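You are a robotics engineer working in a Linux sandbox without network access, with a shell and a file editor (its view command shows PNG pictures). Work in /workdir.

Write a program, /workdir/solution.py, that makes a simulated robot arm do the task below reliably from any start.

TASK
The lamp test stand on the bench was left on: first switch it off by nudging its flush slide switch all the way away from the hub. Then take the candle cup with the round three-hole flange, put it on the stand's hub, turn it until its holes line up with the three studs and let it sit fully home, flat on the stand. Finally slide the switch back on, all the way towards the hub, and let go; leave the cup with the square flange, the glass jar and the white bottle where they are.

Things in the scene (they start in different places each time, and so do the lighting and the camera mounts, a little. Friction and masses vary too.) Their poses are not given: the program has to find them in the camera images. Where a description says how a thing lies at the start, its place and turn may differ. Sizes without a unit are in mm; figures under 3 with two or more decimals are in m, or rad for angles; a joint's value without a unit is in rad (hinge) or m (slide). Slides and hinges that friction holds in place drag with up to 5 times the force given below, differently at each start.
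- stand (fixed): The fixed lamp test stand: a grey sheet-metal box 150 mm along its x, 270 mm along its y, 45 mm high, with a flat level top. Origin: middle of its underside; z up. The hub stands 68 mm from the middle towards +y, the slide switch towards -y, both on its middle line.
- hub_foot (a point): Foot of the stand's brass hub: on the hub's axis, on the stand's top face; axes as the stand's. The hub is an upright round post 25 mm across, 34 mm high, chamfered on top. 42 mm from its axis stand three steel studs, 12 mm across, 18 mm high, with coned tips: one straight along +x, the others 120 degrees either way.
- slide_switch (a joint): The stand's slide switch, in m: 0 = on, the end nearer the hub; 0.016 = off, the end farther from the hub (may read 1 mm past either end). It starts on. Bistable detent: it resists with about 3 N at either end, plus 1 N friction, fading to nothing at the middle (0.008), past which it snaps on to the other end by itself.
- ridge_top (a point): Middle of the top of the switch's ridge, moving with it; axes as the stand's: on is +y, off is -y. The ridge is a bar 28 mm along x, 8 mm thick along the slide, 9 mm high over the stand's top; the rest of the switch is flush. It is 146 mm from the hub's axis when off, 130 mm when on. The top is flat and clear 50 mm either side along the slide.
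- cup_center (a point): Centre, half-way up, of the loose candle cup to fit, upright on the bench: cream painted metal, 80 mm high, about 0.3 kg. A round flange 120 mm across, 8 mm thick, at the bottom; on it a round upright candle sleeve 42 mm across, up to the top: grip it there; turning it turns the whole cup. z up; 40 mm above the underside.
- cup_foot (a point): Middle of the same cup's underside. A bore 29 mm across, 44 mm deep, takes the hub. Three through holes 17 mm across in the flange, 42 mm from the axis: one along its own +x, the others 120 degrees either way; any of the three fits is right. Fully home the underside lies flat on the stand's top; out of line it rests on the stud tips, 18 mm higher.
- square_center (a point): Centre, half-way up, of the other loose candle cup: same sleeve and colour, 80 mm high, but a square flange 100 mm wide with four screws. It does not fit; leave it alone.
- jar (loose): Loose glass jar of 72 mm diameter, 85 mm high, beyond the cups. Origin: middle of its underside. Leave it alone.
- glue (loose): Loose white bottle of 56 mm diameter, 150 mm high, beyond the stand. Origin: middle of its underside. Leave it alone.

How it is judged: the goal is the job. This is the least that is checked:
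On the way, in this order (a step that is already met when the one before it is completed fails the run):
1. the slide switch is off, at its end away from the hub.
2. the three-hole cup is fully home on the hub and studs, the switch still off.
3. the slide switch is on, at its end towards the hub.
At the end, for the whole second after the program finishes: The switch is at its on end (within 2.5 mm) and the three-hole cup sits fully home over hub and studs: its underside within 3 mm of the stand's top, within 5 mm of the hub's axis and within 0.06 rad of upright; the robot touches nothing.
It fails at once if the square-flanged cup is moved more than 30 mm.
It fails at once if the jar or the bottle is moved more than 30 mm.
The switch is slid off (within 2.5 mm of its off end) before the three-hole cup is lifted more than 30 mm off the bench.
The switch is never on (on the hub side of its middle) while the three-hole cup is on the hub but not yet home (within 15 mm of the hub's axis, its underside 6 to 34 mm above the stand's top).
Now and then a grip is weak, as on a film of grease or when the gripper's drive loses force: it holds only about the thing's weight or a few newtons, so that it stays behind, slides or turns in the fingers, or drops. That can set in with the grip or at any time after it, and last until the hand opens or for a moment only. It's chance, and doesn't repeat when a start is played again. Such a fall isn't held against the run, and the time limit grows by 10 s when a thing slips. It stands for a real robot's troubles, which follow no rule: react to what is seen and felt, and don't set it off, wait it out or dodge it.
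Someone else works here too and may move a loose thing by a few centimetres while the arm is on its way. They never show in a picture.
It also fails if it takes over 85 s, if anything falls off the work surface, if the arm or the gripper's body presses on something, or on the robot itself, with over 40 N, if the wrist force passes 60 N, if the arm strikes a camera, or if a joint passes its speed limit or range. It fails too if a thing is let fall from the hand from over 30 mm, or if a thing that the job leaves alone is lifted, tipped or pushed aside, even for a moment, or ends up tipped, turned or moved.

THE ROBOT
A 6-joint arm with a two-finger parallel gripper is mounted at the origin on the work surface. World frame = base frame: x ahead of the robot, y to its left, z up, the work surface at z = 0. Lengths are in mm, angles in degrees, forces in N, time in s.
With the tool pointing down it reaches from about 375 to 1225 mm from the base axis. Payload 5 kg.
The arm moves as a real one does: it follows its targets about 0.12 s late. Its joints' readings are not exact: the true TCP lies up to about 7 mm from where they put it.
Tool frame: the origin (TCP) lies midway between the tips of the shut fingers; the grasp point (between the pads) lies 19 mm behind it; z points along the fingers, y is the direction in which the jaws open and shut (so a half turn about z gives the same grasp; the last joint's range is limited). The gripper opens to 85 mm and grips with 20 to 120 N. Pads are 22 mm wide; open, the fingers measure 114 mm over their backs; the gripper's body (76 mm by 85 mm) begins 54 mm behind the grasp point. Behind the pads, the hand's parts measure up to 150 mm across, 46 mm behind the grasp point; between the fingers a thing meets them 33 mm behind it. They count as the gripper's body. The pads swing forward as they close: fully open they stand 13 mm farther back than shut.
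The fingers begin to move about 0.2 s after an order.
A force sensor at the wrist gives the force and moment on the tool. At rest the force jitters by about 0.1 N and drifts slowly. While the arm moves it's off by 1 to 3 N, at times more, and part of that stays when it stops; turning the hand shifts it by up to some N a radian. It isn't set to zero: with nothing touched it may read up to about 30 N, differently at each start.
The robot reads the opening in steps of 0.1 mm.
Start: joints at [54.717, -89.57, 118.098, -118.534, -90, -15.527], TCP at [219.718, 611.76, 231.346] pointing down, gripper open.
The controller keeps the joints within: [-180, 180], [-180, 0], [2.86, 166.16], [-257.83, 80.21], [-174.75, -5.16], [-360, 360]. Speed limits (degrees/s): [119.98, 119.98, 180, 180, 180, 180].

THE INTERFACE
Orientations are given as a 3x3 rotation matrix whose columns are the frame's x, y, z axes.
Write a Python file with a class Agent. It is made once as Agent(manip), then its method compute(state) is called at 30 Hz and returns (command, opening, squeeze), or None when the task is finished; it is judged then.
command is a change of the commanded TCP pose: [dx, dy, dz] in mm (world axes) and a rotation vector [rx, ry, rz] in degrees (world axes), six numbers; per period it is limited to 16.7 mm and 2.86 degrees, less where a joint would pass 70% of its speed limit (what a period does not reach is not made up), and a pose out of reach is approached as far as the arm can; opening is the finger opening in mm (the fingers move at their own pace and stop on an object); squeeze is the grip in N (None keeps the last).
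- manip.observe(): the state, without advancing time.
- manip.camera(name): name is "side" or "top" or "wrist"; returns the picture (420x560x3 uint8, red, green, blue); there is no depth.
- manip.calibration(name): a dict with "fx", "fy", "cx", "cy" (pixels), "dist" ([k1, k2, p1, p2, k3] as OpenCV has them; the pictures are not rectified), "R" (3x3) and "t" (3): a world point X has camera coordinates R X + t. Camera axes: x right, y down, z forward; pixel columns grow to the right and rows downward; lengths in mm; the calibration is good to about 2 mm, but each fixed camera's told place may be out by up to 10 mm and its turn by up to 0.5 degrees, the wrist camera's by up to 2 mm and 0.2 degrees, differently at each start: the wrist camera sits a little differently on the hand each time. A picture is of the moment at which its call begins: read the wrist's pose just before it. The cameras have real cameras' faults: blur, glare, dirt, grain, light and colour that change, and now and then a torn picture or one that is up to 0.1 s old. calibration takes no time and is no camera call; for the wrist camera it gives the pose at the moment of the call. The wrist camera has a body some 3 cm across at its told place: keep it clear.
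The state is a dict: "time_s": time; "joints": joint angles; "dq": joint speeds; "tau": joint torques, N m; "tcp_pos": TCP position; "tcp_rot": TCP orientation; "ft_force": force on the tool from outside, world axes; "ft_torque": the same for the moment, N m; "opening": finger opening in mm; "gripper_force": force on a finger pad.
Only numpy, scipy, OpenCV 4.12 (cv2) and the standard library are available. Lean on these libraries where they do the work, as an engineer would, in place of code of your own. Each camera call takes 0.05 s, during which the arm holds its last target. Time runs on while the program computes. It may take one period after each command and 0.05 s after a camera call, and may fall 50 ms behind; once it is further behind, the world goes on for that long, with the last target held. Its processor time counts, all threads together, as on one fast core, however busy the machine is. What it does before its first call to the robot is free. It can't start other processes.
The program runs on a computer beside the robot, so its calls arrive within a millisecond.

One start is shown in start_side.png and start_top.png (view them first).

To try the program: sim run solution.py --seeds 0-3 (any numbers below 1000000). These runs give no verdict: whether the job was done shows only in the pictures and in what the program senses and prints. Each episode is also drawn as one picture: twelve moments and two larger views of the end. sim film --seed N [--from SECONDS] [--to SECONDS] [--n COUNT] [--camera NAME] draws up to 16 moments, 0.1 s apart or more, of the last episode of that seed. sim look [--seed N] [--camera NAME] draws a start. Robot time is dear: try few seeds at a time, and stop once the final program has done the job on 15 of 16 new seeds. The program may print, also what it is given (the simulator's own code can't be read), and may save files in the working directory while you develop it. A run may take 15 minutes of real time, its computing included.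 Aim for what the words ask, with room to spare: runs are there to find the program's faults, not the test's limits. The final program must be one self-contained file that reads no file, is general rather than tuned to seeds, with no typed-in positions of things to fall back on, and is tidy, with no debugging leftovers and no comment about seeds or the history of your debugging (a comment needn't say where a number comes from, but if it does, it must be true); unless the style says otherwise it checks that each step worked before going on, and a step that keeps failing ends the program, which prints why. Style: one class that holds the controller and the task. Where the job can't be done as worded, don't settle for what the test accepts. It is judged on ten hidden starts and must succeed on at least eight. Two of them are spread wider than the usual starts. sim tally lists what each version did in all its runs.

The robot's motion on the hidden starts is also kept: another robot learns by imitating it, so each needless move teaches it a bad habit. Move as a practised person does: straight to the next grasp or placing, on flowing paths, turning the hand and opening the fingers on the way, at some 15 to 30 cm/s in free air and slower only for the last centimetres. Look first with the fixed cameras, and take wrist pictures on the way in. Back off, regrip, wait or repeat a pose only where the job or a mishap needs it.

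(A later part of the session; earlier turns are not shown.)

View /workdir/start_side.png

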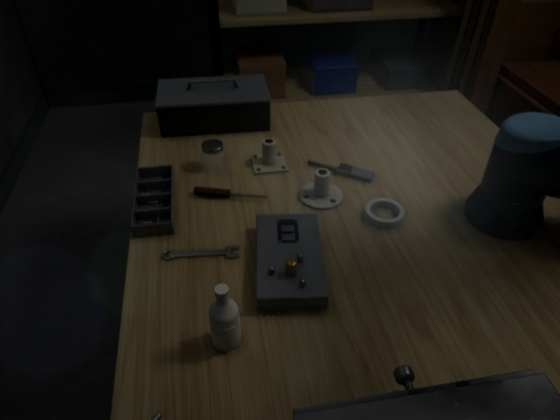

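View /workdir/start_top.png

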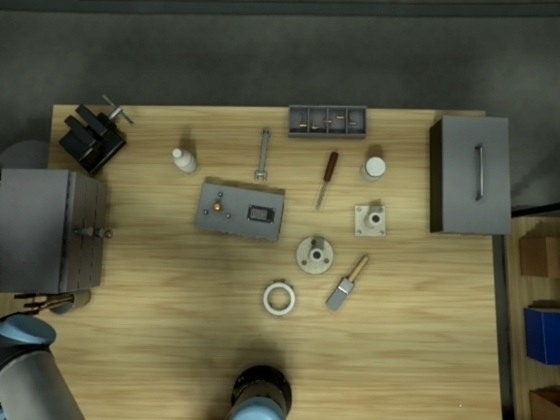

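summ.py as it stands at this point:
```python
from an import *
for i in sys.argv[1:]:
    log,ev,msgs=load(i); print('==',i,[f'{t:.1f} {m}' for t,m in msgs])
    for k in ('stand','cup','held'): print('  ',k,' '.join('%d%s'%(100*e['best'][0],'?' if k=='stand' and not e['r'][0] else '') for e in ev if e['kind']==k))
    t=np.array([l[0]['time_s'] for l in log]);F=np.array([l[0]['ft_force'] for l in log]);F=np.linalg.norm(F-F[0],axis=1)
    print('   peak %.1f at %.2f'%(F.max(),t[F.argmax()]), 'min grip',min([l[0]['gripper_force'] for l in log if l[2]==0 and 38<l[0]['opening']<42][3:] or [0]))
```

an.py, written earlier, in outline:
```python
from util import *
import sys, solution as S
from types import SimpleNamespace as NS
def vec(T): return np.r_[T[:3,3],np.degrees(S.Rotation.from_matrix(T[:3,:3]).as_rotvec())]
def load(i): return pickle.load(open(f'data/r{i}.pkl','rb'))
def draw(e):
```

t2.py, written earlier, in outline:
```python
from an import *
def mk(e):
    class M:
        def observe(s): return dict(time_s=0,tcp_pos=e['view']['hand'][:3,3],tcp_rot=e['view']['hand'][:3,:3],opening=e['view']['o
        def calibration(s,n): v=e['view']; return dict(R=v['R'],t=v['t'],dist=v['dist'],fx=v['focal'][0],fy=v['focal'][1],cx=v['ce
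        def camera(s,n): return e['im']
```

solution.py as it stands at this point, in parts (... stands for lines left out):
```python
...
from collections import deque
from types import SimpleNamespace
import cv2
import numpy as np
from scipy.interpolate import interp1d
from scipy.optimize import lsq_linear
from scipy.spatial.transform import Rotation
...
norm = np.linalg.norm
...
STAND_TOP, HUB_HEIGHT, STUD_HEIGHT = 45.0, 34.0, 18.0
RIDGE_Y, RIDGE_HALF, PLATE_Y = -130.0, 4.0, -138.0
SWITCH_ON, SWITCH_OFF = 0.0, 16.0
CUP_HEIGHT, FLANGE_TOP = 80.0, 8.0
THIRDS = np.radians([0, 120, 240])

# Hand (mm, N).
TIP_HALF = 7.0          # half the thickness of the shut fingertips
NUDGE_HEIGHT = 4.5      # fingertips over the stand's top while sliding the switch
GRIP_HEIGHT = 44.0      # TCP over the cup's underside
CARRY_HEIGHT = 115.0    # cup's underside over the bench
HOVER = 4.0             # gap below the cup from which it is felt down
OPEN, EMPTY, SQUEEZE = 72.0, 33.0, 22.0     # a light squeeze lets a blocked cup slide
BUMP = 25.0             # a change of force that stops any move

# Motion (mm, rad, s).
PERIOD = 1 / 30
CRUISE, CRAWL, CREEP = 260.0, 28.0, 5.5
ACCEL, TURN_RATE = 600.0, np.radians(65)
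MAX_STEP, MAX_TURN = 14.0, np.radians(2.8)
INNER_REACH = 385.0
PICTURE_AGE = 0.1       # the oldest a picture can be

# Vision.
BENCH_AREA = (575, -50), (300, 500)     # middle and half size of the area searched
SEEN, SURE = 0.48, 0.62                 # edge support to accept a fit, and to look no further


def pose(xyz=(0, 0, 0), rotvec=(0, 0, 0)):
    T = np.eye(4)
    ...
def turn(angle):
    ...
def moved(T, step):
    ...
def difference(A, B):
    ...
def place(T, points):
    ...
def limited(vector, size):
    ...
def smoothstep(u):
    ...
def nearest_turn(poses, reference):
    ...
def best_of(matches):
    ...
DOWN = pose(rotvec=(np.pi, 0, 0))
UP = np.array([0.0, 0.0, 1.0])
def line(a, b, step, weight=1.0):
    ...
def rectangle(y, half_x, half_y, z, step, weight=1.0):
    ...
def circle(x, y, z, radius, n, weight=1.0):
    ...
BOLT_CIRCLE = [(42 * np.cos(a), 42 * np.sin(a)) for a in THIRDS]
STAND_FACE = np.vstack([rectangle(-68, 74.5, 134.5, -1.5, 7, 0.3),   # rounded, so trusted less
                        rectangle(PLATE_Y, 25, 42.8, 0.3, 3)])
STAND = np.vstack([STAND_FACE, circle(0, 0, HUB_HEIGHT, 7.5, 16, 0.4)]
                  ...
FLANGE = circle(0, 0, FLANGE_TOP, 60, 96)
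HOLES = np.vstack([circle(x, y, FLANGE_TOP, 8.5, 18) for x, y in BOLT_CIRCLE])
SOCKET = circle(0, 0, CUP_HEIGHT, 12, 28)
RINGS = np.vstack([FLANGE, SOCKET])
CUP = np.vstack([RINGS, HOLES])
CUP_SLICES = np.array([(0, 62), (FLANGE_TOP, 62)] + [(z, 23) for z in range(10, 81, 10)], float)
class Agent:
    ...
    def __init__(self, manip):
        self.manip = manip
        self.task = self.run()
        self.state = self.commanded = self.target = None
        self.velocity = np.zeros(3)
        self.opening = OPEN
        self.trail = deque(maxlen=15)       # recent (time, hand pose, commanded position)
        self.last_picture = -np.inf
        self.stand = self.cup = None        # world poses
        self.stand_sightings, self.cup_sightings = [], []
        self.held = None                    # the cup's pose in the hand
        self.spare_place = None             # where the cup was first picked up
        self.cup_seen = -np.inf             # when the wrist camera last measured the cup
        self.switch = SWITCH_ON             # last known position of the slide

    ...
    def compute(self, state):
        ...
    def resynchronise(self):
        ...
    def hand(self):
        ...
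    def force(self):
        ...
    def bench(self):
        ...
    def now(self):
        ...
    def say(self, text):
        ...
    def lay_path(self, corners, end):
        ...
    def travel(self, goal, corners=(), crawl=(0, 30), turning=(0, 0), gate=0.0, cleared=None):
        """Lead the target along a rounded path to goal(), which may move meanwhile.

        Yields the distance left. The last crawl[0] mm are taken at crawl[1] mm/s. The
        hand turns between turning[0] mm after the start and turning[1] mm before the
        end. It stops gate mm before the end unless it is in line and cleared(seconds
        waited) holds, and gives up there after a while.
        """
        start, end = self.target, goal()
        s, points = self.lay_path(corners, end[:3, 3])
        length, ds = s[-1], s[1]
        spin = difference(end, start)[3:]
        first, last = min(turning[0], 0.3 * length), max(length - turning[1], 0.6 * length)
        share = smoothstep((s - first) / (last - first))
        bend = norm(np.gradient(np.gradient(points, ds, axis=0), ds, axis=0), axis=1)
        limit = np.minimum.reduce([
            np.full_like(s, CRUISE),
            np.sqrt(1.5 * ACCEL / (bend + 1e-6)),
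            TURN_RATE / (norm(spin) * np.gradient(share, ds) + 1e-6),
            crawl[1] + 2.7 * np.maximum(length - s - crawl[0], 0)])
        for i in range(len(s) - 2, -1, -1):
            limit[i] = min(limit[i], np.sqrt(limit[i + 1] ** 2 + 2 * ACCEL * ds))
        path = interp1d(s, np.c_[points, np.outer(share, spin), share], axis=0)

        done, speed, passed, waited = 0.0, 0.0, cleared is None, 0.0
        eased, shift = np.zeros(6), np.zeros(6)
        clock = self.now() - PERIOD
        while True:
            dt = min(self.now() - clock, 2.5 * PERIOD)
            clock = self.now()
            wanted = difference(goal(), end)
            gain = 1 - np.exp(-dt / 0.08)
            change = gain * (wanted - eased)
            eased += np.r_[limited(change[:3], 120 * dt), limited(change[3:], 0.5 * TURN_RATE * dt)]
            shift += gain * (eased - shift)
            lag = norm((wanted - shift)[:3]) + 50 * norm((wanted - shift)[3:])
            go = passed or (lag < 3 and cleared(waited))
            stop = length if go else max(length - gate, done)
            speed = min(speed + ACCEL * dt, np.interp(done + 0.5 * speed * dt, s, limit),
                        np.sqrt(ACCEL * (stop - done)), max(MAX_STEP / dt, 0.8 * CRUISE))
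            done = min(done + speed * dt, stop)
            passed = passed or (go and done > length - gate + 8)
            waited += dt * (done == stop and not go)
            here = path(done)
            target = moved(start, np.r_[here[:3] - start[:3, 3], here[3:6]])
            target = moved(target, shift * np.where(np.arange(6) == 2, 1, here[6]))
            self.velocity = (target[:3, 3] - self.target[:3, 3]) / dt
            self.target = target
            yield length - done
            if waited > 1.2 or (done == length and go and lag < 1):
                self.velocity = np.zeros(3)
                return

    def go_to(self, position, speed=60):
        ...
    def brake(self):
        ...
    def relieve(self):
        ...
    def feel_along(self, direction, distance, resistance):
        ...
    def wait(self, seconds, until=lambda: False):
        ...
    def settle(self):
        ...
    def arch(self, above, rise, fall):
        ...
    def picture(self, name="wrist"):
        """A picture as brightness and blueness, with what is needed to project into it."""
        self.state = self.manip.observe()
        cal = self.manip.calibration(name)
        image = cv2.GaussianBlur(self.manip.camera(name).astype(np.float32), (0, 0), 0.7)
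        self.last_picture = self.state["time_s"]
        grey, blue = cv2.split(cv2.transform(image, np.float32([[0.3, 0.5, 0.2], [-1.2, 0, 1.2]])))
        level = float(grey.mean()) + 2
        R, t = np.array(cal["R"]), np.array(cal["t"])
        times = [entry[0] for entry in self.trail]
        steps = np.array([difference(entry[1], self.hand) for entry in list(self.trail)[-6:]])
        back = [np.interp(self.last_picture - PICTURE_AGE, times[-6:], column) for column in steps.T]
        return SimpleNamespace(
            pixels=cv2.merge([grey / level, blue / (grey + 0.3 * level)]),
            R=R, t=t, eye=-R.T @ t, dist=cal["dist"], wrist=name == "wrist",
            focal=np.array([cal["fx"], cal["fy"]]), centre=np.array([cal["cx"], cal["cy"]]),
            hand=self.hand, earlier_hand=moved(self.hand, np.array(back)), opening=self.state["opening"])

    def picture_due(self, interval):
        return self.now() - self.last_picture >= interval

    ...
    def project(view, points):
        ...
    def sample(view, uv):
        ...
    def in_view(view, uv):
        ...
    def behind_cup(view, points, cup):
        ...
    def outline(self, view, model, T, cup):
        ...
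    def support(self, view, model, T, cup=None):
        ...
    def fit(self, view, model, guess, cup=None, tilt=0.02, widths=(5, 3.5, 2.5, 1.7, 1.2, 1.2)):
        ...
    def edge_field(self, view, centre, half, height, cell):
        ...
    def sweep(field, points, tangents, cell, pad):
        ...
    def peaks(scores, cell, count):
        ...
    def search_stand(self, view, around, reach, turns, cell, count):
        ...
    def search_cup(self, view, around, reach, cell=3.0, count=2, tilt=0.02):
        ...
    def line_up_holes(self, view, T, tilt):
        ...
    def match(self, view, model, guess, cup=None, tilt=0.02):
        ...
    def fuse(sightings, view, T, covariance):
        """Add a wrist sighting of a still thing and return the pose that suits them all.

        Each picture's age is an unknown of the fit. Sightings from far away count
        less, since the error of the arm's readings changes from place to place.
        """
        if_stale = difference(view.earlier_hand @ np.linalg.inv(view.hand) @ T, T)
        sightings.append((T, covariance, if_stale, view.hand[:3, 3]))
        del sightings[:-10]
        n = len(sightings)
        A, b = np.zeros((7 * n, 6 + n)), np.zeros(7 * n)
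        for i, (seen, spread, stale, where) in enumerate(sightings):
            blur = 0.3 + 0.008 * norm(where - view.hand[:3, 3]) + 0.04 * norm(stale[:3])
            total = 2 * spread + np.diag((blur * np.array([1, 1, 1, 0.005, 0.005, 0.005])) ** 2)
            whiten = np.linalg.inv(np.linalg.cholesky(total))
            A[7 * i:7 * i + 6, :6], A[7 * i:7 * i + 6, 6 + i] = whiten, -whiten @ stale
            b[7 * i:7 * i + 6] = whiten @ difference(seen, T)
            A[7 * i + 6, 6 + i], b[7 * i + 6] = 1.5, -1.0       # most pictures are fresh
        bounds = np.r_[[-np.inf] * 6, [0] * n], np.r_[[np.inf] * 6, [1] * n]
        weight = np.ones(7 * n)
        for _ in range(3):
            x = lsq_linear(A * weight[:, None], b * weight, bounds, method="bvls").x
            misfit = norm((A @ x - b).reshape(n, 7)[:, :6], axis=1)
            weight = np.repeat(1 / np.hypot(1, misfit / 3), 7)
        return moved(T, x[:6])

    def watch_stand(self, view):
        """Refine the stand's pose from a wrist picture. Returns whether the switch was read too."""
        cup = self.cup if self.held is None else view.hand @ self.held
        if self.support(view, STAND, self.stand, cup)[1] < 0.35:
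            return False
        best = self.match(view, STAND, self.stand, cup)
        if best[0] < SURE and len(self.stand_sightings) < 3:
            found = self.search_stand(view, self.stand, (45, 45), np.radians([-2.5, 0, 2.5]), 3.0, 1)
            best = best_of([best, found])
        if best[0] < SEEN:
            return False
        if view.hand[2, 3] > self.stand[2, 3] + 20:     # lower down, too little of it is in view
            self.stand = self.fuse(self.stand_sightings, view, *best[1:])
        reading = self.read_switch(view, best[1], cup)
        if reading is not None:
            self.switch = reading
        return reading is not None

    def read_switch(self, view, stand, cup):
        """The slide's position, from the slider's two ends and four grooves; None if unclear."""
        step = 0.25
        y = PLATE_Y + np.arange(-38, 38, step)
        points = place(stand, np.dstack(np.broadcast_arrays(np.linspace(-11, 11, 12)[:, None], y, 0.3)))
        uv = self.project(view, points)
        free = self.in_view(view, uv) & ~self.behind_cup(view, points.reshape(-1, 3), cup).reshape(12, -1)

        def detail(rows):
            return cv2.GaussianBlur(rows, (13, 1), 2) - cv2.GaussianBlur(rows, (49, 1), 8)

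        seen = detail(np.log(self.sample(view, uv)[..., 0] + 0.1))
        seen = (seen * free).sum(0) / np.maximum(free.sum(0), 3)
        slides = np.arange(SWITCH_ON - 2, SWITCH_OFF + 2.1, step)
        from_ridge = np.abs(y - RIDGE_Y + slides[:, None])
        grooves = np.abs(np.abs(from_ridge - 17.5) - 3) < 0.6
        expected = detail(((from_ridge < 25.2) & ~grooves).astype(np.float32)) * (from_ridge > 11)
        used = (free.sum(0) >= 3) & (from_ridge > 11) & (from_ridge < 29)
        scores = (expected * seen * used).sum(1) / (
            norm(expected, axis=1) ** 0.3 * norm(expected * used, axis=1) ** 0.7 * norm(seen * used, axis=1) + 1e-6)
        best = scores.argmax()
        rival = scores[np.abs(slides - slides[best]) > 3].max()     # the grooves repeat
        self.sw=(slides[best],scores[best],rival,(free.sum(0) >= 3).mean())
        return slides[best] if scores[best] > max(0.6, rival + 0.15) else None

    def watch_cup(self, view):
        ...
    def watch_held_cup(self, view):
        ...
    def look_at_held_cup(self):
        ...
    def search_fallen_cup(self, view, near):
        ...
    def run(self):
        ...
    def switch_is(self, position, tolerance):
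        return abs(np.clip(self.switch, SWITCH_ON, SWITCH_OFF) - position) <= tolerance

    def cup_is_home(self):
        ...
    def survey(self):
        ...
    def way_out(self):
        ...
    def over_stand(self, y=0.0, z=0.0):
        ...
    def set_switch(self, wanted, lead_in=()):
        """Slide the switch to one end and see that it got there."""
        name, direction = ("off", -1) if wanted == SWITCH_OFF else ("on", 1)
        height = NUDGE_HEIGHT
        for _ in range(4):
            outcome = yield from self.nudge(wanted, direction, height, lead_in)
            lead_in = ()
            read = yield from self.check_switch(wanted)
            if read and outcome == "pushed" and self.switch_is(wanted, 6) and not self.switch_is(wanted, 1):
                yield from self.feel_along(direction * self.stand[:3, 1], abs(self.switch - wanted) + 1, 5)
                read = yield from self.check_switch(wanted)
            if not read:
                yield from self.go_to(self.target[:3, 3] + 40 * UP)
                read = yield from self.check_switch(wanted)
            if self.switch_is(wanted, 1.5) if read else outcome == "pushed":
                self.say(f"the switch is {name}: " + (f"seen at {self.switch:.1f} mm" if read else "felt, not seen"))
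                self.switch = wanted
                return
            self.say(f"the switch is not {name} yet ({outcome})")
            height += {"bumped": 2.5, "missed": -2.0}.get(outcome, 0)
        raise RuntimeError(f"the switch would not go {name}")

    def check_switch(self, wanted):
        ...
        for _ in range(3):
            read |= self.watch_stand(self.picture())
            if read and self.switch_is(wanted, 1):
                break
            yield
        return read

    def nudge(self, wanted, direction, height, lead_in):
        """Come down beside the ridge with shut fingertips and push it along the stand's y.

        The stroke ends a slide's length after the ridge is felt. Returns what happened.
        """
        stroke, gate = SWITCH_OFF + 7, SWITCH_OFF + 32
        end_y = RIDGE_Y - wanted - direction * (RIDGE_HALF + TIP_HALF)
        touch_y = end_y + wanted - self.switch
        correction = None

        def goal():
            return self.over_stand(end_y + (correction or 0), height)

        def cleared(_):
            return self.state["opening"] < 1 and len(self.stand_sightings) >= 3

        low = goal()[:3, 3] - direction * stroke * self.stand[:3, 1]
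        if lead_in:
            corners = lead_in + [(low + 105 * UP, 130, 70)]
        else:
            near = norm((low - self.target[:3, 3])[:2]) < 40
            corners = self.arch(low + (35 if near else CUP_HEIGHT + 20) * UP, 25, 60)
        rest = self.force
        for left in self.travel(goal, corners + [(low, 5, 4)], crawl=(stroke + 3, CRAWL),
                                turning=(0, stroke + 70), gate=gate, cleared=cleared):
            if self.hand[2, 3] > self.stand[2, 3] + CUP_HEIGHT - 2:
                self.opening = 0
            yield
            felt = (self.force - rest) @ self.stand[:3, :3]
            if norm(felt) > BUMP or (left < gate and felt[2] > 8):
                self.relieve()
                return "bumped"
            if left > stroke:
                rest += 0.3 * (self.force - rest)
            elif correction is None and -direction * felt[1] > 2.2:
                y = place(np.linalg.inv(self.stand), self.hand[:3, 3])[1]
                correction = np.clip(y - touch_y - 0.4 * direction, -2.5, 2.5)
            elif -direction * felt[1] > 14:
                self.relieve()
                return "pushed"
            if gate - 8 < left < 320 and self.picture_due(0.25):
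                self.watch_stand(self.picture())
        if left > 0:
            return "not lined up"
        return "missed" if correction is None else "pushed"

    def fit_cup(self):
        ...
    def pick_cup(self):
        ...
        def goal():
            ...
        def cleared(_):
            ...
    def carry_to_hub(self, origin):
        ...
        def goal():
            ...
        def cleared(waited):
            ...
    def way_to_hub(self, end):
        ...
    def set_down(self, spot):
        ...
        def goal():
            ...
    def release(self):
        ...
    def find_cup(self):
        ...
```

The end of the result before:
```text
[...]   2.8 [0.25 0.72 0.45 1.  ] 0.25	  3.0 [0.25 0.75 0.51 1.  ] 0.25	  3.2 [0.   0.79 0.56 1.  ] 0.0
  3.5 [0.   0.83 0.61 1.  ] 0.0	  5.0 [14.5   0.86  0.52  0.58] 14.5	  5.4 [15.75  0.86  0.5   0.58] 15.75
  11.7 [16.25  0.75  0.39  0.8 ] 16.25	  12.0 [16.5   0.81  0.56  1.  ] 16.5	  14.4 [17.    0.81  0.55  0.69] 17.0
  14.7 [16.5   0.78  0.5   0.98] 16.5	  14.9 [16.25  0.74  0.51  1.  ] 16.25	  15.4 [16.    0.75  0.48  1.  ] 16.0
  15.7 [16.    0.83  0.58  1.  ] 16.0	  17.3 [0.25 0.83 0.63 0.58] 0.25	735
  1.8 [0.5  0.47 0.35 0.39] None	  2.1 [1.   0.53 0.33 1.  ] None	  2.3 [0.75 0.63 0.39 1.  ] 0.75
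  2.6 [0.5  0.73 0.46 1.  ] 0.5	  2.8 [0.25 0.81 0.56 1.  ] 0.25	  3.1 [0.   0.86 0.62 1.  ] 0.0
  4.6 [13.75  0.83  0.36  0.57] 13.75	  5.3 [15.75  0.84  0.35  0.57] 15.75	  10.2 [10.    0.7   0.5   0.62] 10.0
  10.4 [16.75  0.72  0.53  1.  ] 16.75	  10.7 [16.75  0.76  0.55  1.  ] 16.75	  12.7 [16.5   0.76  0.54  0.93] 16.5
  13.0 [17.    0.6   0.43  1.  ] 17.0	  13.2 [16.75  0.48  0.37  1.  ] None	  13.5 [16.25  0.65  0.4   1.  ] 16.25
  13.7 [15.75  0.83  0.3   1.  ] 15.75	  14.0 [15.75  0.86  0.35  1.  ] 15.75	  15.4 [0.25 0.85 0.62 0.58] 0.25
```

```bash
cd /workdir; cat > ed.py <<'E'
s=open('solution.py').read()
def rep(a,b):
    global s
    assert s.count(a)==1,a
    s=s.replace(a,b)
def cut(a,b): return s[s.index(a):s.index(b)]
def save(): open('solution.py','w').write(s)
E
python3 - <<'E'
from ed import *
rep("        self.sw=(slides[best],scores[best],rival,(free.sum(0) >= 3).mean())\n","")
rep("""12, -1)

        def detail""","""12, -1)
        if (free.sum(0) >= 3).mean() < 0.45:
            return None

        def detail""")
rep("reading = self.read_switch(view, best[1], cup)","reading = self.read_switch(view, best[1], cup) if best[0] > SEEN + 0.07 else None")
rep("            self.switch = reading\n","            self.switch = np.clip(reading, SWITCH_ON, SWITCH_OFF)\n")
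rep("abs(np.clip(self.switch, SWITCH_ON, SWITCH_OFF) - position)","abs(self.switch - position)")
rep("        touch_y = end_y + wanted - self.switch\n","")
rep("np.clip(y - touch_y - 0.4 * direction, -2.5, 2.5)","np.clip(y - (end_y + wanted - self.switch) - 0.3 * direction, -2.5, 2.5)")
save()
E
cat solution.py hook.py > dev.py; sim run dev.py --seeds 4-9 | tee out.txt | grep -v drawn; python3 summ.py $(awk '$1=="id"{print $2}' out.txt) | grep -v ==
```

```text
seed 4: ran (18.81 s, 0.23 s of it while the program computed)
  peaks (forces smoothed over 0.04 s; joint_speed as a share of its limit): {'wrist_N': 15.62, 'joint_speed': 0.26}
  printed:
    id 3398
      4.4 s  the switch is not off yet (bumped)
      6.4 s  the switch is off: seen at 15.0 mm
     13.9 s  the cup is home
     16.9 s  the switch is on: seen at 1.0 mm
     17.5 s  done
seed 5: ran (18.45 s, 0.22 s of it while the program computed)
  peaks (forces smoothed over 0.04 s; joint_speed as a share of its limit): {'wrist_N': 12.42, 'joint_speed': 0.25}
  printed:
    id 8109
      4.9 s  the switch is off: seen at 15.5 mm
     13.4 s  the cup is home
     16.6 s  the switch is on: seen at 1.0 mm
     17.1 s  done
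seed 6: ran (18.36 s, 0.21 s of it while the program computed)
  peaks (forces smoothed over 0.04 s; joint_speed as a share of its limit): {'wrist_N': 16.9, 'joint_speed': 0.3}
  printed:
    id 5974
      4.8 s  the switch is off: seen at 15.0 mm
     13.3 s  the cup is home
     16.5 s  the switch is on: seen at 0.5 mm
     17.1 s  done
seed 7: ran (18.26 s, 0.28 s of it while the program computed)
  peaks (forces smoothed over 0.04 s; joint_speed as a share of its limit): {'wrist_N': 13.29, 'joint_speed': 0.49}
  printed:
    id 8089
      5.2 s  the switch is off: seen at 15.0 mm
     13.3 s  the cup is home
     16.4 s  the switch is on: seen at 1.0 mm
     17.0 s  done
seed 8: ran (16.45 s, 0.27 s of it while the program computed)
  peaks (forces smoothed over 0.04 s; joint_speed as a share of its limit): {'wrist_N': 10.52, 'joint_speed': 0.25}; upsets: ['candle_cup was moved 16 mm at 4.2 s']
  printed:
    id 3541
      4.7 s  the switch is off: seen at 15.2 mm
     11.5 s  the cup is home
     14.6 s  the switch is on: seen at 0.8 mm
     15.2 s  done
seed 9: ran (19.97 s, 0.28 s of it while the program computed)
  peaks (forces smoothed over 0.04 s; joint_speed as a share of its limit): {'wrist_N': 17.36, 'joint_speed': 0.24}; upsets: ['candle_cup was moved 22 mm at 7.1 s']
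  printed:
    id 3885
      5.1 s  the switch is off: seen at 15.8 mm
     15.0 s  the cup is home
     18.1 s  the switch is on: seen at 0.5 mm
     18.7 s  done
6 run
   stand 80? 78 83 19? 70 92 92 92 92 82 93 69? 86 89 74 75 79 77 81 90 94
   cup 96 91 95 93 94 97
   held 95 92 76 79 78 87 88 89 92 98
   peak 17.2 at 13.57 min grip 0.0
   stand 87 85 88 24? 91 91 71? 89 90 80 82 83? 87 85 82 88 88
   cup 97 97 92 95 96 96 98
   held 96 96 89 81 89 86 92 92 94 90 98
   peak 12.7 at 13.13 min grip 0.0
   stand 77? 86? 83 81 79 85 90 72? 90 92 82 81 82? 50? 77 86 92 93
   cup 93 94 93 94 92
   held 95 92 86 66 57 81 80 91 91 90 96
   peak 19.6 at 13.01 min grip 0.0
   stand 83? 84 85 85 86 96 83? 91 92 85 86 86? 85? 44? 86 95
   cup 89 95 96 94 98
   held 95 94 85 85 73 90 95 97 94 98
   peak 15.7 at 12.99 min grip 0.0
   stand 81? 84 86 81 81 82 93 93 17? 79 82 67 74 40? 80 87 89 93
   cup 97 96 97 96 97 98
   held 97 97 93 95 95 91 94 97 98
   peak 15.6 at 10.13 min grip 0.0
   stand 77? 83? 80? 84 86 89 93 94 80? 79? 52? 90 84 85 50? 81? 85 91 93
   cup 93 93 92 93 95 94 96 98
   held 95 92 82 79 70 76 85 89 92 94 92 98
   peak 20.9 at 14.71 min grip 0.0
```

```bash
cd /workdir; python3 an.py 3398 3.2 4.5 | cut -c1-175 | awk 'NR<13 || /ms$/'; cat > t6.py <<'E'
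from an import *
for i in sys.argv[1:]:
    log,ev,msgs=load(i)
    for tm,m in msgs:
        if 'seen at' in m:
            e=[e for e in ev if e['kind']=='stand' and e['t']<tm][-1]; St=e['stand']
            L=[l for l in log if tm-1.15<l[0]['time_s']<tm]; f0=L[0][0]['ft_force']
            print(i,m,'z %.1f'%L[-1][0]['tcp_pos'][2],'plate z %.1f'%S.place(St,(0,-138,0))[2],'close %.1f'%S.place(e['best'][1],(0,-138,0))[2]); print('    ',' '.join('%.1f:%.1f'%(S.place(np.linalg.inv(St),l[0]['tcp_pos'])[1]+138,(l[0]['ft_force']-f0)@St[:3,1]) for l in L[2:8]+L[-9:]))
E
python3 t6.py $(awk '$1=="id"{print $2}' out.txt)
```

```text
 2.39 stand 0.81 [571.84 155.51  48.24  -0.1   -0.22 -20.89] hand [432.07 209.6  197.23] prev [564.32 157.48  45.     0.     0.   -22.23] (False, 0.0)
 2.64 stand 0.78 [571.78 154.57  46.94  -0.05  -0.46 -21.17] hand [465.89 158.68 185.32] prev [571.84 155.51  48.24  -0.1   -0.22 -20.89] (True, np.float64(0.25))
 2.89 stand 0.84 [582.4  136.05  39.12  -0.44  -0.78 -22.93] hand [498.2  108.7  167.09] prev [571.62 155.2   47.38  -0.07  -0.39 -21.03] (True, np.float64(0.25))
 3.14 stand 0.19 [572.37 149.55  47.73   1.38  -0.87 -22.6 ] hand [521.91  68.05 134.66] prev [571.67 154.6   46.7   -0.27  -0.55 -21.14] (False, np.float64(0.25))
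 3.39 stand 0.71 [572.23 151.76  41.08   1.25  -0.46 -21.13] hand [530.99  51.32  95.46] prev [571.67 154.6   46.7   -0.27  -0.55 -21.14] (True, np.float64(0.0))
 4.11 stand 0.92 [570.98 154.16  49.47   0.5   -0.21 -21.24] hand [531.06  47.58  51.34] prev [571.51 153.77  46.84   0.47  -0.63 -21.07] (True, np.float64(0.0))
 4.19 stand 0.93 [570.91 154.18  49.56   0.57  -0.19 -21.23] hand [530.9   46.26  50.81] prev [571.51 153.77  46.84   0.47  -0.63 -21.07] (True, np.float64(1.25))
 4.28 stand 0.93 [570.95 154.63  49.58   0.5   -0.19 -21.22] hand [530.97  46.72  51.07] prev [571.51 153.77  46.84   0.47  -0.63 -21.07] (True, np.float64(1.25))
 4.53 stand 0.93 [570.96 154.3   49.48   0.47  -0.25 -21.21] hand [530.91  47.69  53.67] prev [571.51 153.77  46.84   0.47  -0.63 -21.07] (True, np.float64(1.25))
 4.78 stand 0.82 [570.71 154.44  45.63  -0.97  -0.37 -21.15] hand [531.32  48.73  77.71] prev [571.51 153.77  46.84   0.47  -0.63 -21.07] (True, np.float64(1.75))
 6.39 stand 0.94 [570.75 154.1   48.66   0.16   0.04 -21.19] hand [522.61  29.27  54.  ] prev [571.08 154.19  46.65  -0.22  -0.35 -21.18] (True, np.float64(15.0))
 7.33 cup 0.97 [ 556.43 -206.52    3.77   -0.57   -0.61   -5.65] hand [529.07 -35.93 139.1 ] prev [ 544.73 -200.55    0.      0.      0.     -6.12] 
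3.23 [531.32  50.6   96.41] [526.41  59.42 121.56] [0. 0. 0.] 0.0 0.0 1ms
3.26 [531.53  50.22  92.1 ] [527.86  57.12 116.96] [ 0.46 -0.3   1.95] 0.0 0.0 1ms
3.29 [531.62  50.05  88.13] [529.13  55.02 111.35] [ 0.48 -0.11  1.27] 0.0 0.0 2ms
3.33 [531.64  50.02  84.51] [530.05  53.35 105.66] [ 0.75 -1.09  0.91] 0.0 0.0 2ms
3.36 [531.64  50.01  81.2 ] [530.62  52.14 100.32] [ 0.21 -0.12  0.84] 0.0 0.0 1ms
3.39 [531.63  49.61  73.51] [530.99  51.32  95.46] [0.74 0.06 0.14] 0.0 0.0 29ms
3.48 [531.63  49.5   70.9 ] [531.3   50.39  86.07] [-0.75  0.11 -0.27] 0.0 0.0 1ms
3.51 [531.63  49.4   68.52] [531.5   50.18  83.11] [-0.77  0.54  2.43] 0.0 0.0 1ms
3.54 [531.63  49.32  66.34] [531.68  49.96  79.74] [-0.38  0.4   0.61] 0.0 0.0 1ms
3.58 [531.63  49.25  64.38] [531.68  49.79  76.35] [-0.05  0.2   0.93] 0.0 0.0 1ms
3.61 [531.63  49.2   62.6 ] [531.62  49.65  73.25] [-0.44  1.47  0.37] 0.0 0.0 1ms
3.64 [531.63  49.16  60.98] [531.58  49.53  70.48] [-0.59  1.3  -0.75] 0.0 0.0 1ms
3.67 [531.63  49.13  59.52] [531.56  49.42  68.03] [-1.24  0.19 -0.14] 0.0 0.0 1ms
3.71 [531.63  49.11  58.19] [531.55  49.33  65.85] [-0.7   0.41  0.86] 0.0 0.0 1ms
3.74 [531.63  49.1   56.97] [531.55  49.27  63.89] [-0.52  0.11  0.48] 0.0 0.0 1ms
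3.77 [531.63  49.09  55.87] [531.57  49.21  62.2 ] [-0.86  0.34  0.97] 0.0 0.0 2ms
3.81 [531.63  49.08  54.87] [531.58  49.17  60.6 ] [-0.84 -0.26  0.56] 0.0 0.0 1ms
3.84 [531.61  49.02  53.93] [531.58  49.14  59.15] [-1.    0.23  1.04] 0.0 0.0 1ms
3.88 [531.55  48.87  53.  ] [531.58  49.12  57.84] [-1.01  0.68  0.05] 0.0 0.0 2ms
3.91 [531.43  48.59  52.12] [531.58  49.09  56.65] [-1.02  0.05 -0.06] 0.0 0.0 1ms
3.94 [531.26  48.16  51.32] [531.57  49.05  55.55] [-0.85  0.06  0.3 ] 0.0 0.0 1ms
3.98 [531.01  47.54  50.68] [531.54  48.95  54.53] [-0.85 -0.22  0.65] 0.0 0.0 1ms
4.01 [530.7   46.79  50.25] [531.48  48.77  53.57] [-0.79  0.08  0.23] 0.0 0.0 2ms
4.04 [530.36  45.95  50.04] [531.37  48.49  52.69] [-0.9  -0.03 -0.05] 0.0 0.0 1ms
4.08 [530.01  45.09  49.98] [531.19  48.08  51.91] [-0.8   0.53  0.1 ] 0.0 0.0 1ms
4.11 [531.06  47.58  51.34] [531.06  47.58  51.34] [-0.94  5.57 10.71] -0.0 5.3 23ms
4.19 [531.06  47.58  51.34] [530.9   46.26  50.81] [-1.4   5.22 12.56] -0.0 5.1 23ms
4.28 [531.06  47.58  51.34] [530.97  46.72  51.07] [-0.09  0.32  0.97] -0.0 0.2 27ms
4.36 [531.06  47.61  52.  ] [531.02  47.28  51.24] [-0.67  0.11  0.68] 0.0 0.0 5ms
4.39 [531.07  47.67  53.34] [531.03  47.4   51.28] [-0.66  0.09  0.37] 0.0 0.0 1ms
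4.42 [531.07  47.76  55.34] [530.99  47.49  51.38] [-0.43  0.04  0.45] 0.0 0.0 2ms
4.46 [531.08  47.88  58.  ] [530.97  47.55  51.73] [-0.64 -0.07 -0.28] 0.0 0.0 1ms
4.49 [531.09  48.03  61.34] [530.94  47.61  52.46] [-0.73  0.26 -0.5 ] 0.0 0.0 1ms
3398 the switch is off: seen at 15.0 mm z 54.0 plate z 47.0 close 48.3
     26.0:-0.2 26.0:0.1 25.9:-0.1 25.7:0.4 25.4:0.2 24.9:0.5 10.3:2.3 9.4:2.0 8.4:1.7 7.5:1.9 6.6:1.0 5.7:0.2 4.9:-0.1 4.4:-0.5 4.0:-0.4
3398 the switch is on: seen at 1.0 mm z 52.4 plate z 47.8 close 48.4
     -26.0:-0.3 -26.0:-0.3 -25.9:-0.2 -25.7:0.2 -25.4:-0.2 -25.0:-0.5 -9.8:-3.6 -8.7:-2.6 -7.7:-2.0 -6.7:-1.6 -5.7:-1.1 -4.8:-0.3 -3.9:-0.1 -3.3:0.0 -2.9:0.4
8109 the switch is off: seen at 15.5 mm z 53.9 plate z 49.4 close 49.9
     26.0:0.1 26.0:0.4 25.9:0.8 25.8:0.1 25.6:0.8 25.3:1.0 10.6:3.4 9.7:3.1 8.8:3.0 7.9:2.0 6.9:2.5 6.0:1.1 5.3:0.9 4.7:0.8 4.4:0.7
8109 the switch is on: seen at 1.0 mm z 53.5 plate z 49.0 close 49.9
     -25.7:0.3 -25.4:-0.3 -25.1:0.0 -24.5:-0.1 -23.9:0.5 -23.1:-0.3 -7.5:-2.7 -6.5:-2.2 -5.4:-2.0 -4.4:-1.0 -3.5:-0.8 -2.8:-0.5 -2.3:-0.2 -2.0:-0.6 -1.6:-0.3
5974 the switch is off: seen at 15.0 mm z 55.5 plate z 51.1 close 51.2
     25.9:0.5 25.8:0.1 25.7:0.5 25.4:0.7 25.0:0.6 24.5:0.7 10.2:3.1 9.3:3.0 8.3:2.3 7.4:2.3 6.5:1.7 5.7:1.4 5.0:1.3 4.6:1.1 4.3:1.0
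5974 the switch is on: seen at 0.5 mm z 55.6 plate z 51.0 close 51.1
     -25.7:0.3 -25.4:0.3 -25.0:-0.2 -24.4:-0.4 -23.7:-0.3 -22.9:-0.1 -7.5:-2.6 -6.4:-2.7 -5.4:-2.1 -4.4:-2.2 -3.5:-1.5 -2.8:-1.1 -2.4:-1.2 -2.1:-1.0 -1.8:-0.9
8089 the switch is off: seen at 15.0 mm z 54.4 plate z 49.9 close 50.5
     25.9:-1.6 25.8:-1.4 25.6:-1.0 25.4:-0.8 24.9:-0.4 24.4:-0.4 9.5:3.7 8.6:2.9 7.6:2.4 6.7:2.2 5.7:2.0 4.9:1.5 4.3:0.9 3.9:1.3 3.6:1.2
8089 the switch is on: seen at 1.0 mm z 54.5 plate z 49.9 close 50.4
     -26.0:0.0 -25.9:-0.2 -25.7:-0.1 -25.4:-0.1 -25.0:0.3 -24.4:0.3 -9.1:-3.9 -8.1:-3.9 -7.1:-2.8 -6.1:-2.5 -5.2:-2.0 -4.3:-1.9 -3.7:-1.9 -3.3:-1.3 -3.0:-1.4
3541 the switch is off: seen at 15.2 mm z 54.6 plate z 50.2 close 50.7
     25.7:0.1 25.6:0.6 25.3:0.3 24.8:0.0 24.3:0.1 23.6:0.1 9.0:4.1 8.1:3.9 7.1:2.9 6.1:2.1 5.2:1.5 4.4:1.3 3.8:1.6 3.4:1.4 3.0:2.9
3541 the switch is on: seen at 0.8 mm z 54.5 plate z 49.8 close 50.4
     -26.0:-0.3 -25.9:-0.9 -25.7:-0.4 -25.4:-0.3 -25.0:-0.4 -24.4:-0.1 -9.0:-4.2 -8.0:-3.3 -7.0:-3.0 -6.0:-2.4 -5.0:-1.6 -4.2:-1.8 -3.5:-1.8 -3.1:-1.2 -2.8:-1.4
3885 the switch is off: seen at 15.8 mm z 55.9 plate z 51.4 close 50.7
     25.7:0.3 25.5:0.8 25.1:0.4 24.6:0.1 23.9:0.1 23.2:-0.1 9.5:1.1 8.6:0.7 7.7:0.0 6.8:0.2 5.9:-0.2 5.2:-0.2 4.8:0.3 4.5:-0.0 4.2:1.1
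3885 the switch is on: seen at 0.5 mm z 55.5 plate z 51.0 close 50.7
     -26.0:-0.3 -25.9:0.2 -25.8:-0.3 -25.6:-0.3 -25.3:-0.3 -24.8:0.4 -8.9:-3.3 -7.7:-2.2 -6.5:-1.5 -5.4:-1.3 -4.3:-0.6 -3.3:-0.3 -2.4:0.3 -1.8:0.5 -1.4:0.5
```

```bash
cd /workdir; python3 - <<'E'
from ed import *
rep("NUDGE_HEIGHT = 4.5 ","NUDGE_HEIGHT = 5.0 ")
rep("""        sightings.append((T, covariance, if_stale, view.hand[:3, 3]))
""","""        swing = 0.008 * np.c_[np.cross(np.eye(3), T[:3, 3] - view.hand[:3, 3]), np.eye(3)]     # about the TCP
        sightings.append((T, 2 * covariance + swing.T @ swing, if_stale, view.hand[:3, 3]))
""")
rep("""            total = 2 * spread + np.diag((blur * np.array([1, 1, 1, 0.005, 0.005, 0.005])) ** 2)
            whiten = np.linalg.inv(np.linalg.cholesky(total))
""","""            whiten = np.linalg.inv(np.linalg.cholesky(spread + np.diag([blur ** 2] * 3 + [0] * 3)))
""")
rep("blur = 0.3 + 0.008 * norm","blur = 0.3 + 0.005 * norm")
rep("del sightings[:-10]","del sightings[:-12]")
rep("""        if view.hand[2, 3] > self.stand[2, 3] + 20:     # lower down, too little of it is in view
            self.stand = self.fuse(self.stand_sightings, view, *best[1:])
""","""        self.stand = self.fuse(self.stand_sightings, view, *best[1:])
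""")
rep("        height = NUDGE_HEIGHT\n","")
rep("self.nudge(wanted, direction, height, lead_in)","self.nudge(wanted, direction, lead_in)")
rep("def nudge(self, wanted, direction, height, lead_in)","def nudge(self, wanted, direction, lead_in)")
rep("(correction or 0), height)","(correction or 0), self.nudge_height)")
rep('''            height += {"bumped": 2.5,''','''            self.nudge_height += {"bumped": 2.0,''')
rep("        self.switch = SWITCH_ON  ","        self.nudge_height = NUDGE_HEIGHT\n        self.switch = SWITCH_ON  ")
rep(cut("        if lead_in:\n","        rest = self.force\n        for left in self.travel(goal, corners + [(low"),'''        away = norm((low - self.target[:3, 3])[:2])
        if lead_in:
            corners = lead_in + [(low + 105 * UP, 130, 70)]
        elif away > 4:
            corners = self.arch(low + (35 if away < 40 else CUP_HEIGHT + 20) * UP, 25, 60)
        else:
            corners = []
''')
rep("self.switch) - 0.3 * direction, -2.5","self.switch), -2.5")
rep("if gate - 8 < left < 320 and self.picture_due(0.25):","if stroke + 8 < left < 320 and self.picture_due(0.2 if left < 110 else 0.3):")
save()
E
cat > t7.py <<'E'
from t2 import *
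for i in sys.argv[1:]:
    log,ev,msgs=load(i); sg=[]; print(i,end=' ')
    for e in ev:
        if e['kind']=='stand' and e['best'][0]>.48:
            a,v=mk(e); cup=e['cup'] if e['held'] is None else v.hand@e['held']
            b=a.match(v,S.STAND,e['best'][1],cup); T=a.fuse(sg,v,*b[1:]); print('%.0f:%.1f'%(v.hand[2,3],S.place(T,(0,-138,0))[2]),end=' ')
            if e['held'] is not None: last=T,e['stand']
    print('\n    hub',vec(last[0]),vec(last[1]))
E
python3 t7.py 3398 8109 3885 4963
cat > plot.py <<'E'
from an import *
ims=[]
for i in sys.argv[1:]:
    log,ev,msgs=load(i); t=np.array([l[0]['time_s'] for l in log]);P=np.array([l[0]['tcp_pos'] for l in log])
    v=np.linalg.norm(np.diff(P,axis=0),axis=1)/np.diff(t); yaw=np.unwrap([np.arctan2(l[0]['tcp_rot'][1,0],l[0]['tcp_rot'][0,0]) for l in log])
    im=np.full((400,2000,3),255,np.uint8); k=1200/max(20,t[-1])
    pl=lambda x,y,c:cv2.polylines(im,[np.c_[x,y].astype(np.int32)],False,c,1,cv2.LINE_AA)
    for y in (0,100,200,300): pl([0,1200],[380-y]*2,(220,220,220))
    pl(t[1:]*k,380-v,(0,0,200)); pl(t*k,380-P[:,2],(200,0,0)); pl(t*k,200-np.degrees(yaw),(0,150,0)); pl(t*k,380-np.array([l[0]['opening'] for l in log]),(0,0,0))
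    pl(1650-P[:,1]*.7,400-(P[:,0]-150)*.7,(0,0,200)); pl(1650-P[:,1]*.7,390-P[:,2]*.7,(200,0,0)); ims.append(im)
sheet(ims,1)
E
python3 plot.py 8109 8089 3541 3885
```

View /workdir/v.png

```text
3398 197:48.2 185:47.4 167:46.9 95:46.4 51:47.9 51:47.9 51:48.0 54:48.1 78:48.0 54:48.1 160:47.9 154:47.9 139:48.0 97:47.9 127:47.9 149:48.0 152:47.9 137:47.9 101:48.0 52:48.1 
    hub [571.18 154.64  47.75  -0.15  -0.21 -21.21] [571.53 154.43  47.16  -0.19  -0.41 -21.18]
8109 197:51.5 186:49.9 169:49.4 97:49.3 54:49.8 167:49.3 160:49.3 146:49.1 102:49.4 131:49.5 151:49.4 152:49.3 134:49.3 98:49.4 53:49.6 53:49.7 
    hub [654.98 262.87  49.45   0.04  -0.94 -10.97] [654.84 263.11  48.96   0.    -0.89 -10.89]
3885 213:54.0 204:54.7 194:53.8 175:52.8 142:52.3 102:51.8 56:50.8 56:50.7 163:50.7 163:50.8 159:50.8 148:51.0 99:51.0 129:51.0 152:51.0 156:50.9 143:50.7 108:50.7 55:50.7 
    hub [581.1  240.83  50.01  -0.28  -1.12  14.47] [581.8  240.9   50.03  -0.34  -1.21  14.56]
4963 230:52.1 217:50.9 197:50.2 171:49.9 132:49.8 94:49.7 55:50.4 159:49.6 156:49.5 145:49.3 135:49.3 101:49.3 129:49.2 142:49.3 100:49.3 129:49.2 142:49.2 100:49.1 129:49.0 142:49.0 
    hub [555.68 308.55  49.84   0.11  -1.1  -24.54] [555.63 308.52  49.82   0.1   -1.13 -24.51]
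```

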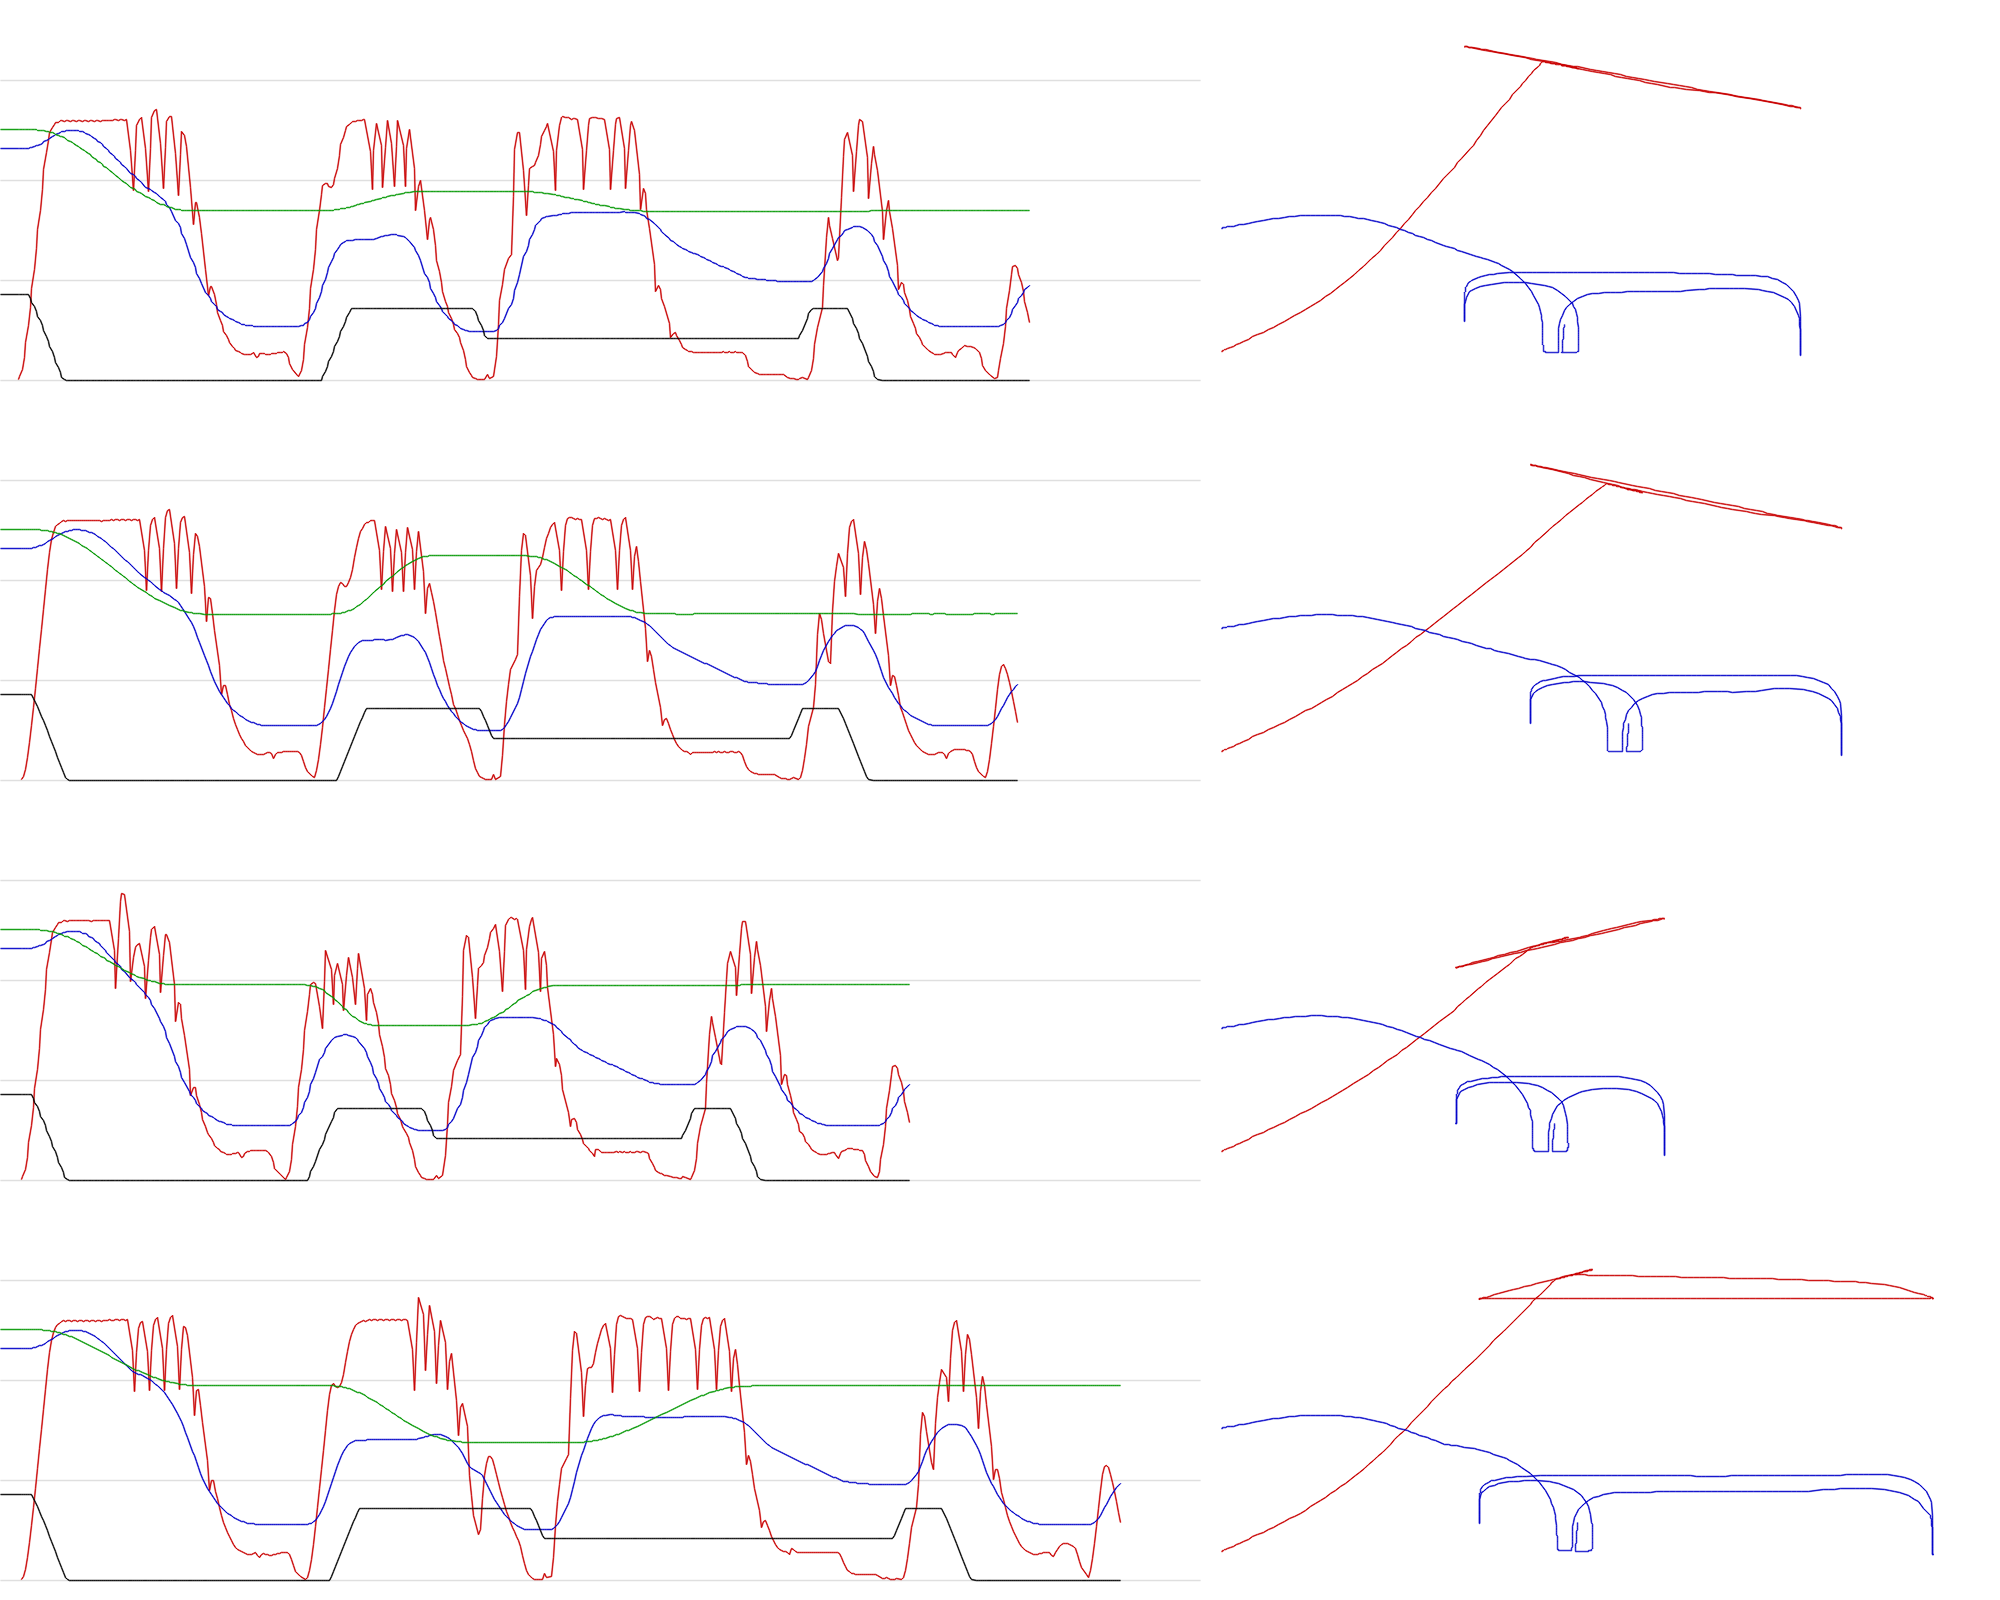

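```bash
cd /workdir; python3 - <<'E'
from ed import *
rep('''        return self.now() - self.last_picture >= interval
''','''        """Whether to take a picture now. The arm's target stands still during a picture,
        so it is first led ahead for one period, which keeps the speed even."""
        if self.lead:
            return True
        if self.now() + PERIOD - self.last_picture >= interval:
            self.lead = PICTURE_TIME / 2
        return False
''')
rep('''        self.last_picture = self.state["time_s"]
''','''        self.last_picture, self.lead = self.state["time_s"], 0.0
''')
rep("        self.last_picture = -np.inf\n","        self.last_picture, self.lead = -np.inf, 0.0\n")
rep('''        clock = self.now() - PERIOD
        while True:
            dt = min(self.now() - clock, 2.5 * PERIOD)
            clock = self.now()
''','''        clock, self.lead = self.now() - PERIOD, 0.0
        while True:
            dt = np.clip(self.now() + self.lead - clock, 0.2 * PERIOD, PERIOD + PICTURE_TIME / 2)
            clock = self.now() + self.lead
''')
rep("np.sqrt(ACCEL * (stop - done)), max(MAX_STEP / dt, 0.8 * CRUISE))","np.sqrt(ACCEL * (stop - done)))")
rep("MAX_STEP, MAX_TURN = 14.0","MAX_STEP, MAX_TURN = 15.0")
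rep("= 260.0, 28.0","= 255.0, 28.0")
rep("600.0, np.radians(65)","600.0, np.radians(60)")
rep("PICTURE_AGE = 0.1       # the oldest a picture can be","PICTURE_TIME, PICTURE_AGE = 0.05, 0.1   # how long a picture takes, and the oldest it can be")
rep("if stroke + 8 < left < 320 and self.picture_due(0.2 if left < 110 else 0.3):","if stroke + 8 < left < (320 if lead_in else 120) and self.picture_due(0.22 if left < 120 else 0.3):")
save()
E
cat > inj.py <<'E'

_Hook=Agent
class Agent(_Hook):
    n=0; t_inj=None
    def travel(s,goal,*a,**k):
        carry = s.held is not None and k.get('gate',0)>0
        if carry: s.n+=1
        first = carry and s.n==1
        g=goal
        if first and MODE=='yaw': g=lambda: moved(goal(),np.r_[0,0,0,0,0,.4])
        if first and MODE=='off': g=lambda: moved(goal(),np.r_[ARG,0,0,0,0,0])
        for left in super().travel(g,*a,**k):
            if first and MODE=='drop' and left<ARG and s.t_inj is None: s.t_inj=s.now()
            yield left
    def compute(s,st):
        r=super().compute(st)
        if r is not None and s.t_inj is not None and st['time_s']-s.t_inj<DUR: r=(r[0],45,r[2])
        return r
E
mk(){ (cat solution.py hook.py; echo "MODE='$2';ARG=$3;DUR=$4"; cat inj.py) > $1; }
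mk i1.py yaw 0 0; mk i2.py off 9 0; mk i3.py drop 9999 0.75;  mk i4.py drop 330 0.4
sim run i1.py --seeds 10; sim run i2.py --seeds 11; sim run i3.py --seeds 12; sim run i4.py --seeds 13
```

```text
seed 10: ran (19.97 s, 0.26 s of it while the program computed)
  peaks (forces smoothed over 0.04 s; joint_speed as a share of its limit): {'wrist_N': 39.73, 'joint_speed': 0.34}
  printed:
    id 8139
      4.8 s  the switch is off: seen at 15.5 mm
     11.7 s  the cup is blocked: lining it up again
     11.8 s  the cup is blocked: lining it up again
     11.9 s  the cup is blocked: lining it up again
     15.0 s  the cup is home
     18.1 s  the switch is on: seen at 0.0 mm
     18.7 s  done
seed 10 drawn, picture: /workdir/pics/film_20_10.png
1 run
seed 11: ran (18.21 s, 0.29 s of it while the program computed)
  peaks (forces smoothed over 0.04 s; joint_speed as a share of its limit): {'wrist_N': 14.14, 'joint_speed': 0.27}
  printed:
    id 234
      4.9 s  the switch is off: seen at 15.5 mm
     10.6 s  the cup is blocked: lining it up again
     13.2 s  the cup is home
     16.3 s  the switch is on: seen at 0.2 mm
     16.9 s  done
seed 11 drawn, picture: /workdir/pics/film_21_11.png
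1 run
seed 12: ran (23.52 s, 0.25 s of it while the program computed)
  peaks (forces smoothed over 0.04 s; joint_speed as a share of its limit): {'wrist_N': 12.83, 'joint_speed': 0.25}
  printed:
    id 6486
      4.5 s  the switch is off: seen at 15.0 mm
      8.6 s  the cup is slipping: setting it down
     10.3 s  the cup is not in sight: looking for it
     18.5 s  the cup is home
     21.6 s  the switch is on: seen at 0.2 mm
     22.2 s  done
seed 12 drawn, picture: /workdir/pics/film_22_12.png
1 run
seed 13: ran (15.67 s, 2.87 s of it while the program computed)
  peaks (forces smoothed over 0.04 s; joint_speed as a share of its limit): {'wrist_N': 6.45, 'joint_speed': 0.52}; upsets: ['candle_cup was moved 32 mm at 3.0 s']
  printed:
    id 5107
      4.5 s  the switch is off: seen at 15.8 mm
      9.3 s  the cup has slipped out: looking for it
     14.4 s  giving up: the cup is not to be found standing, or leaning so that it can be gripped
seed 13 drawn, picture: /workdir/pics/film_23_13.png
1 run
```

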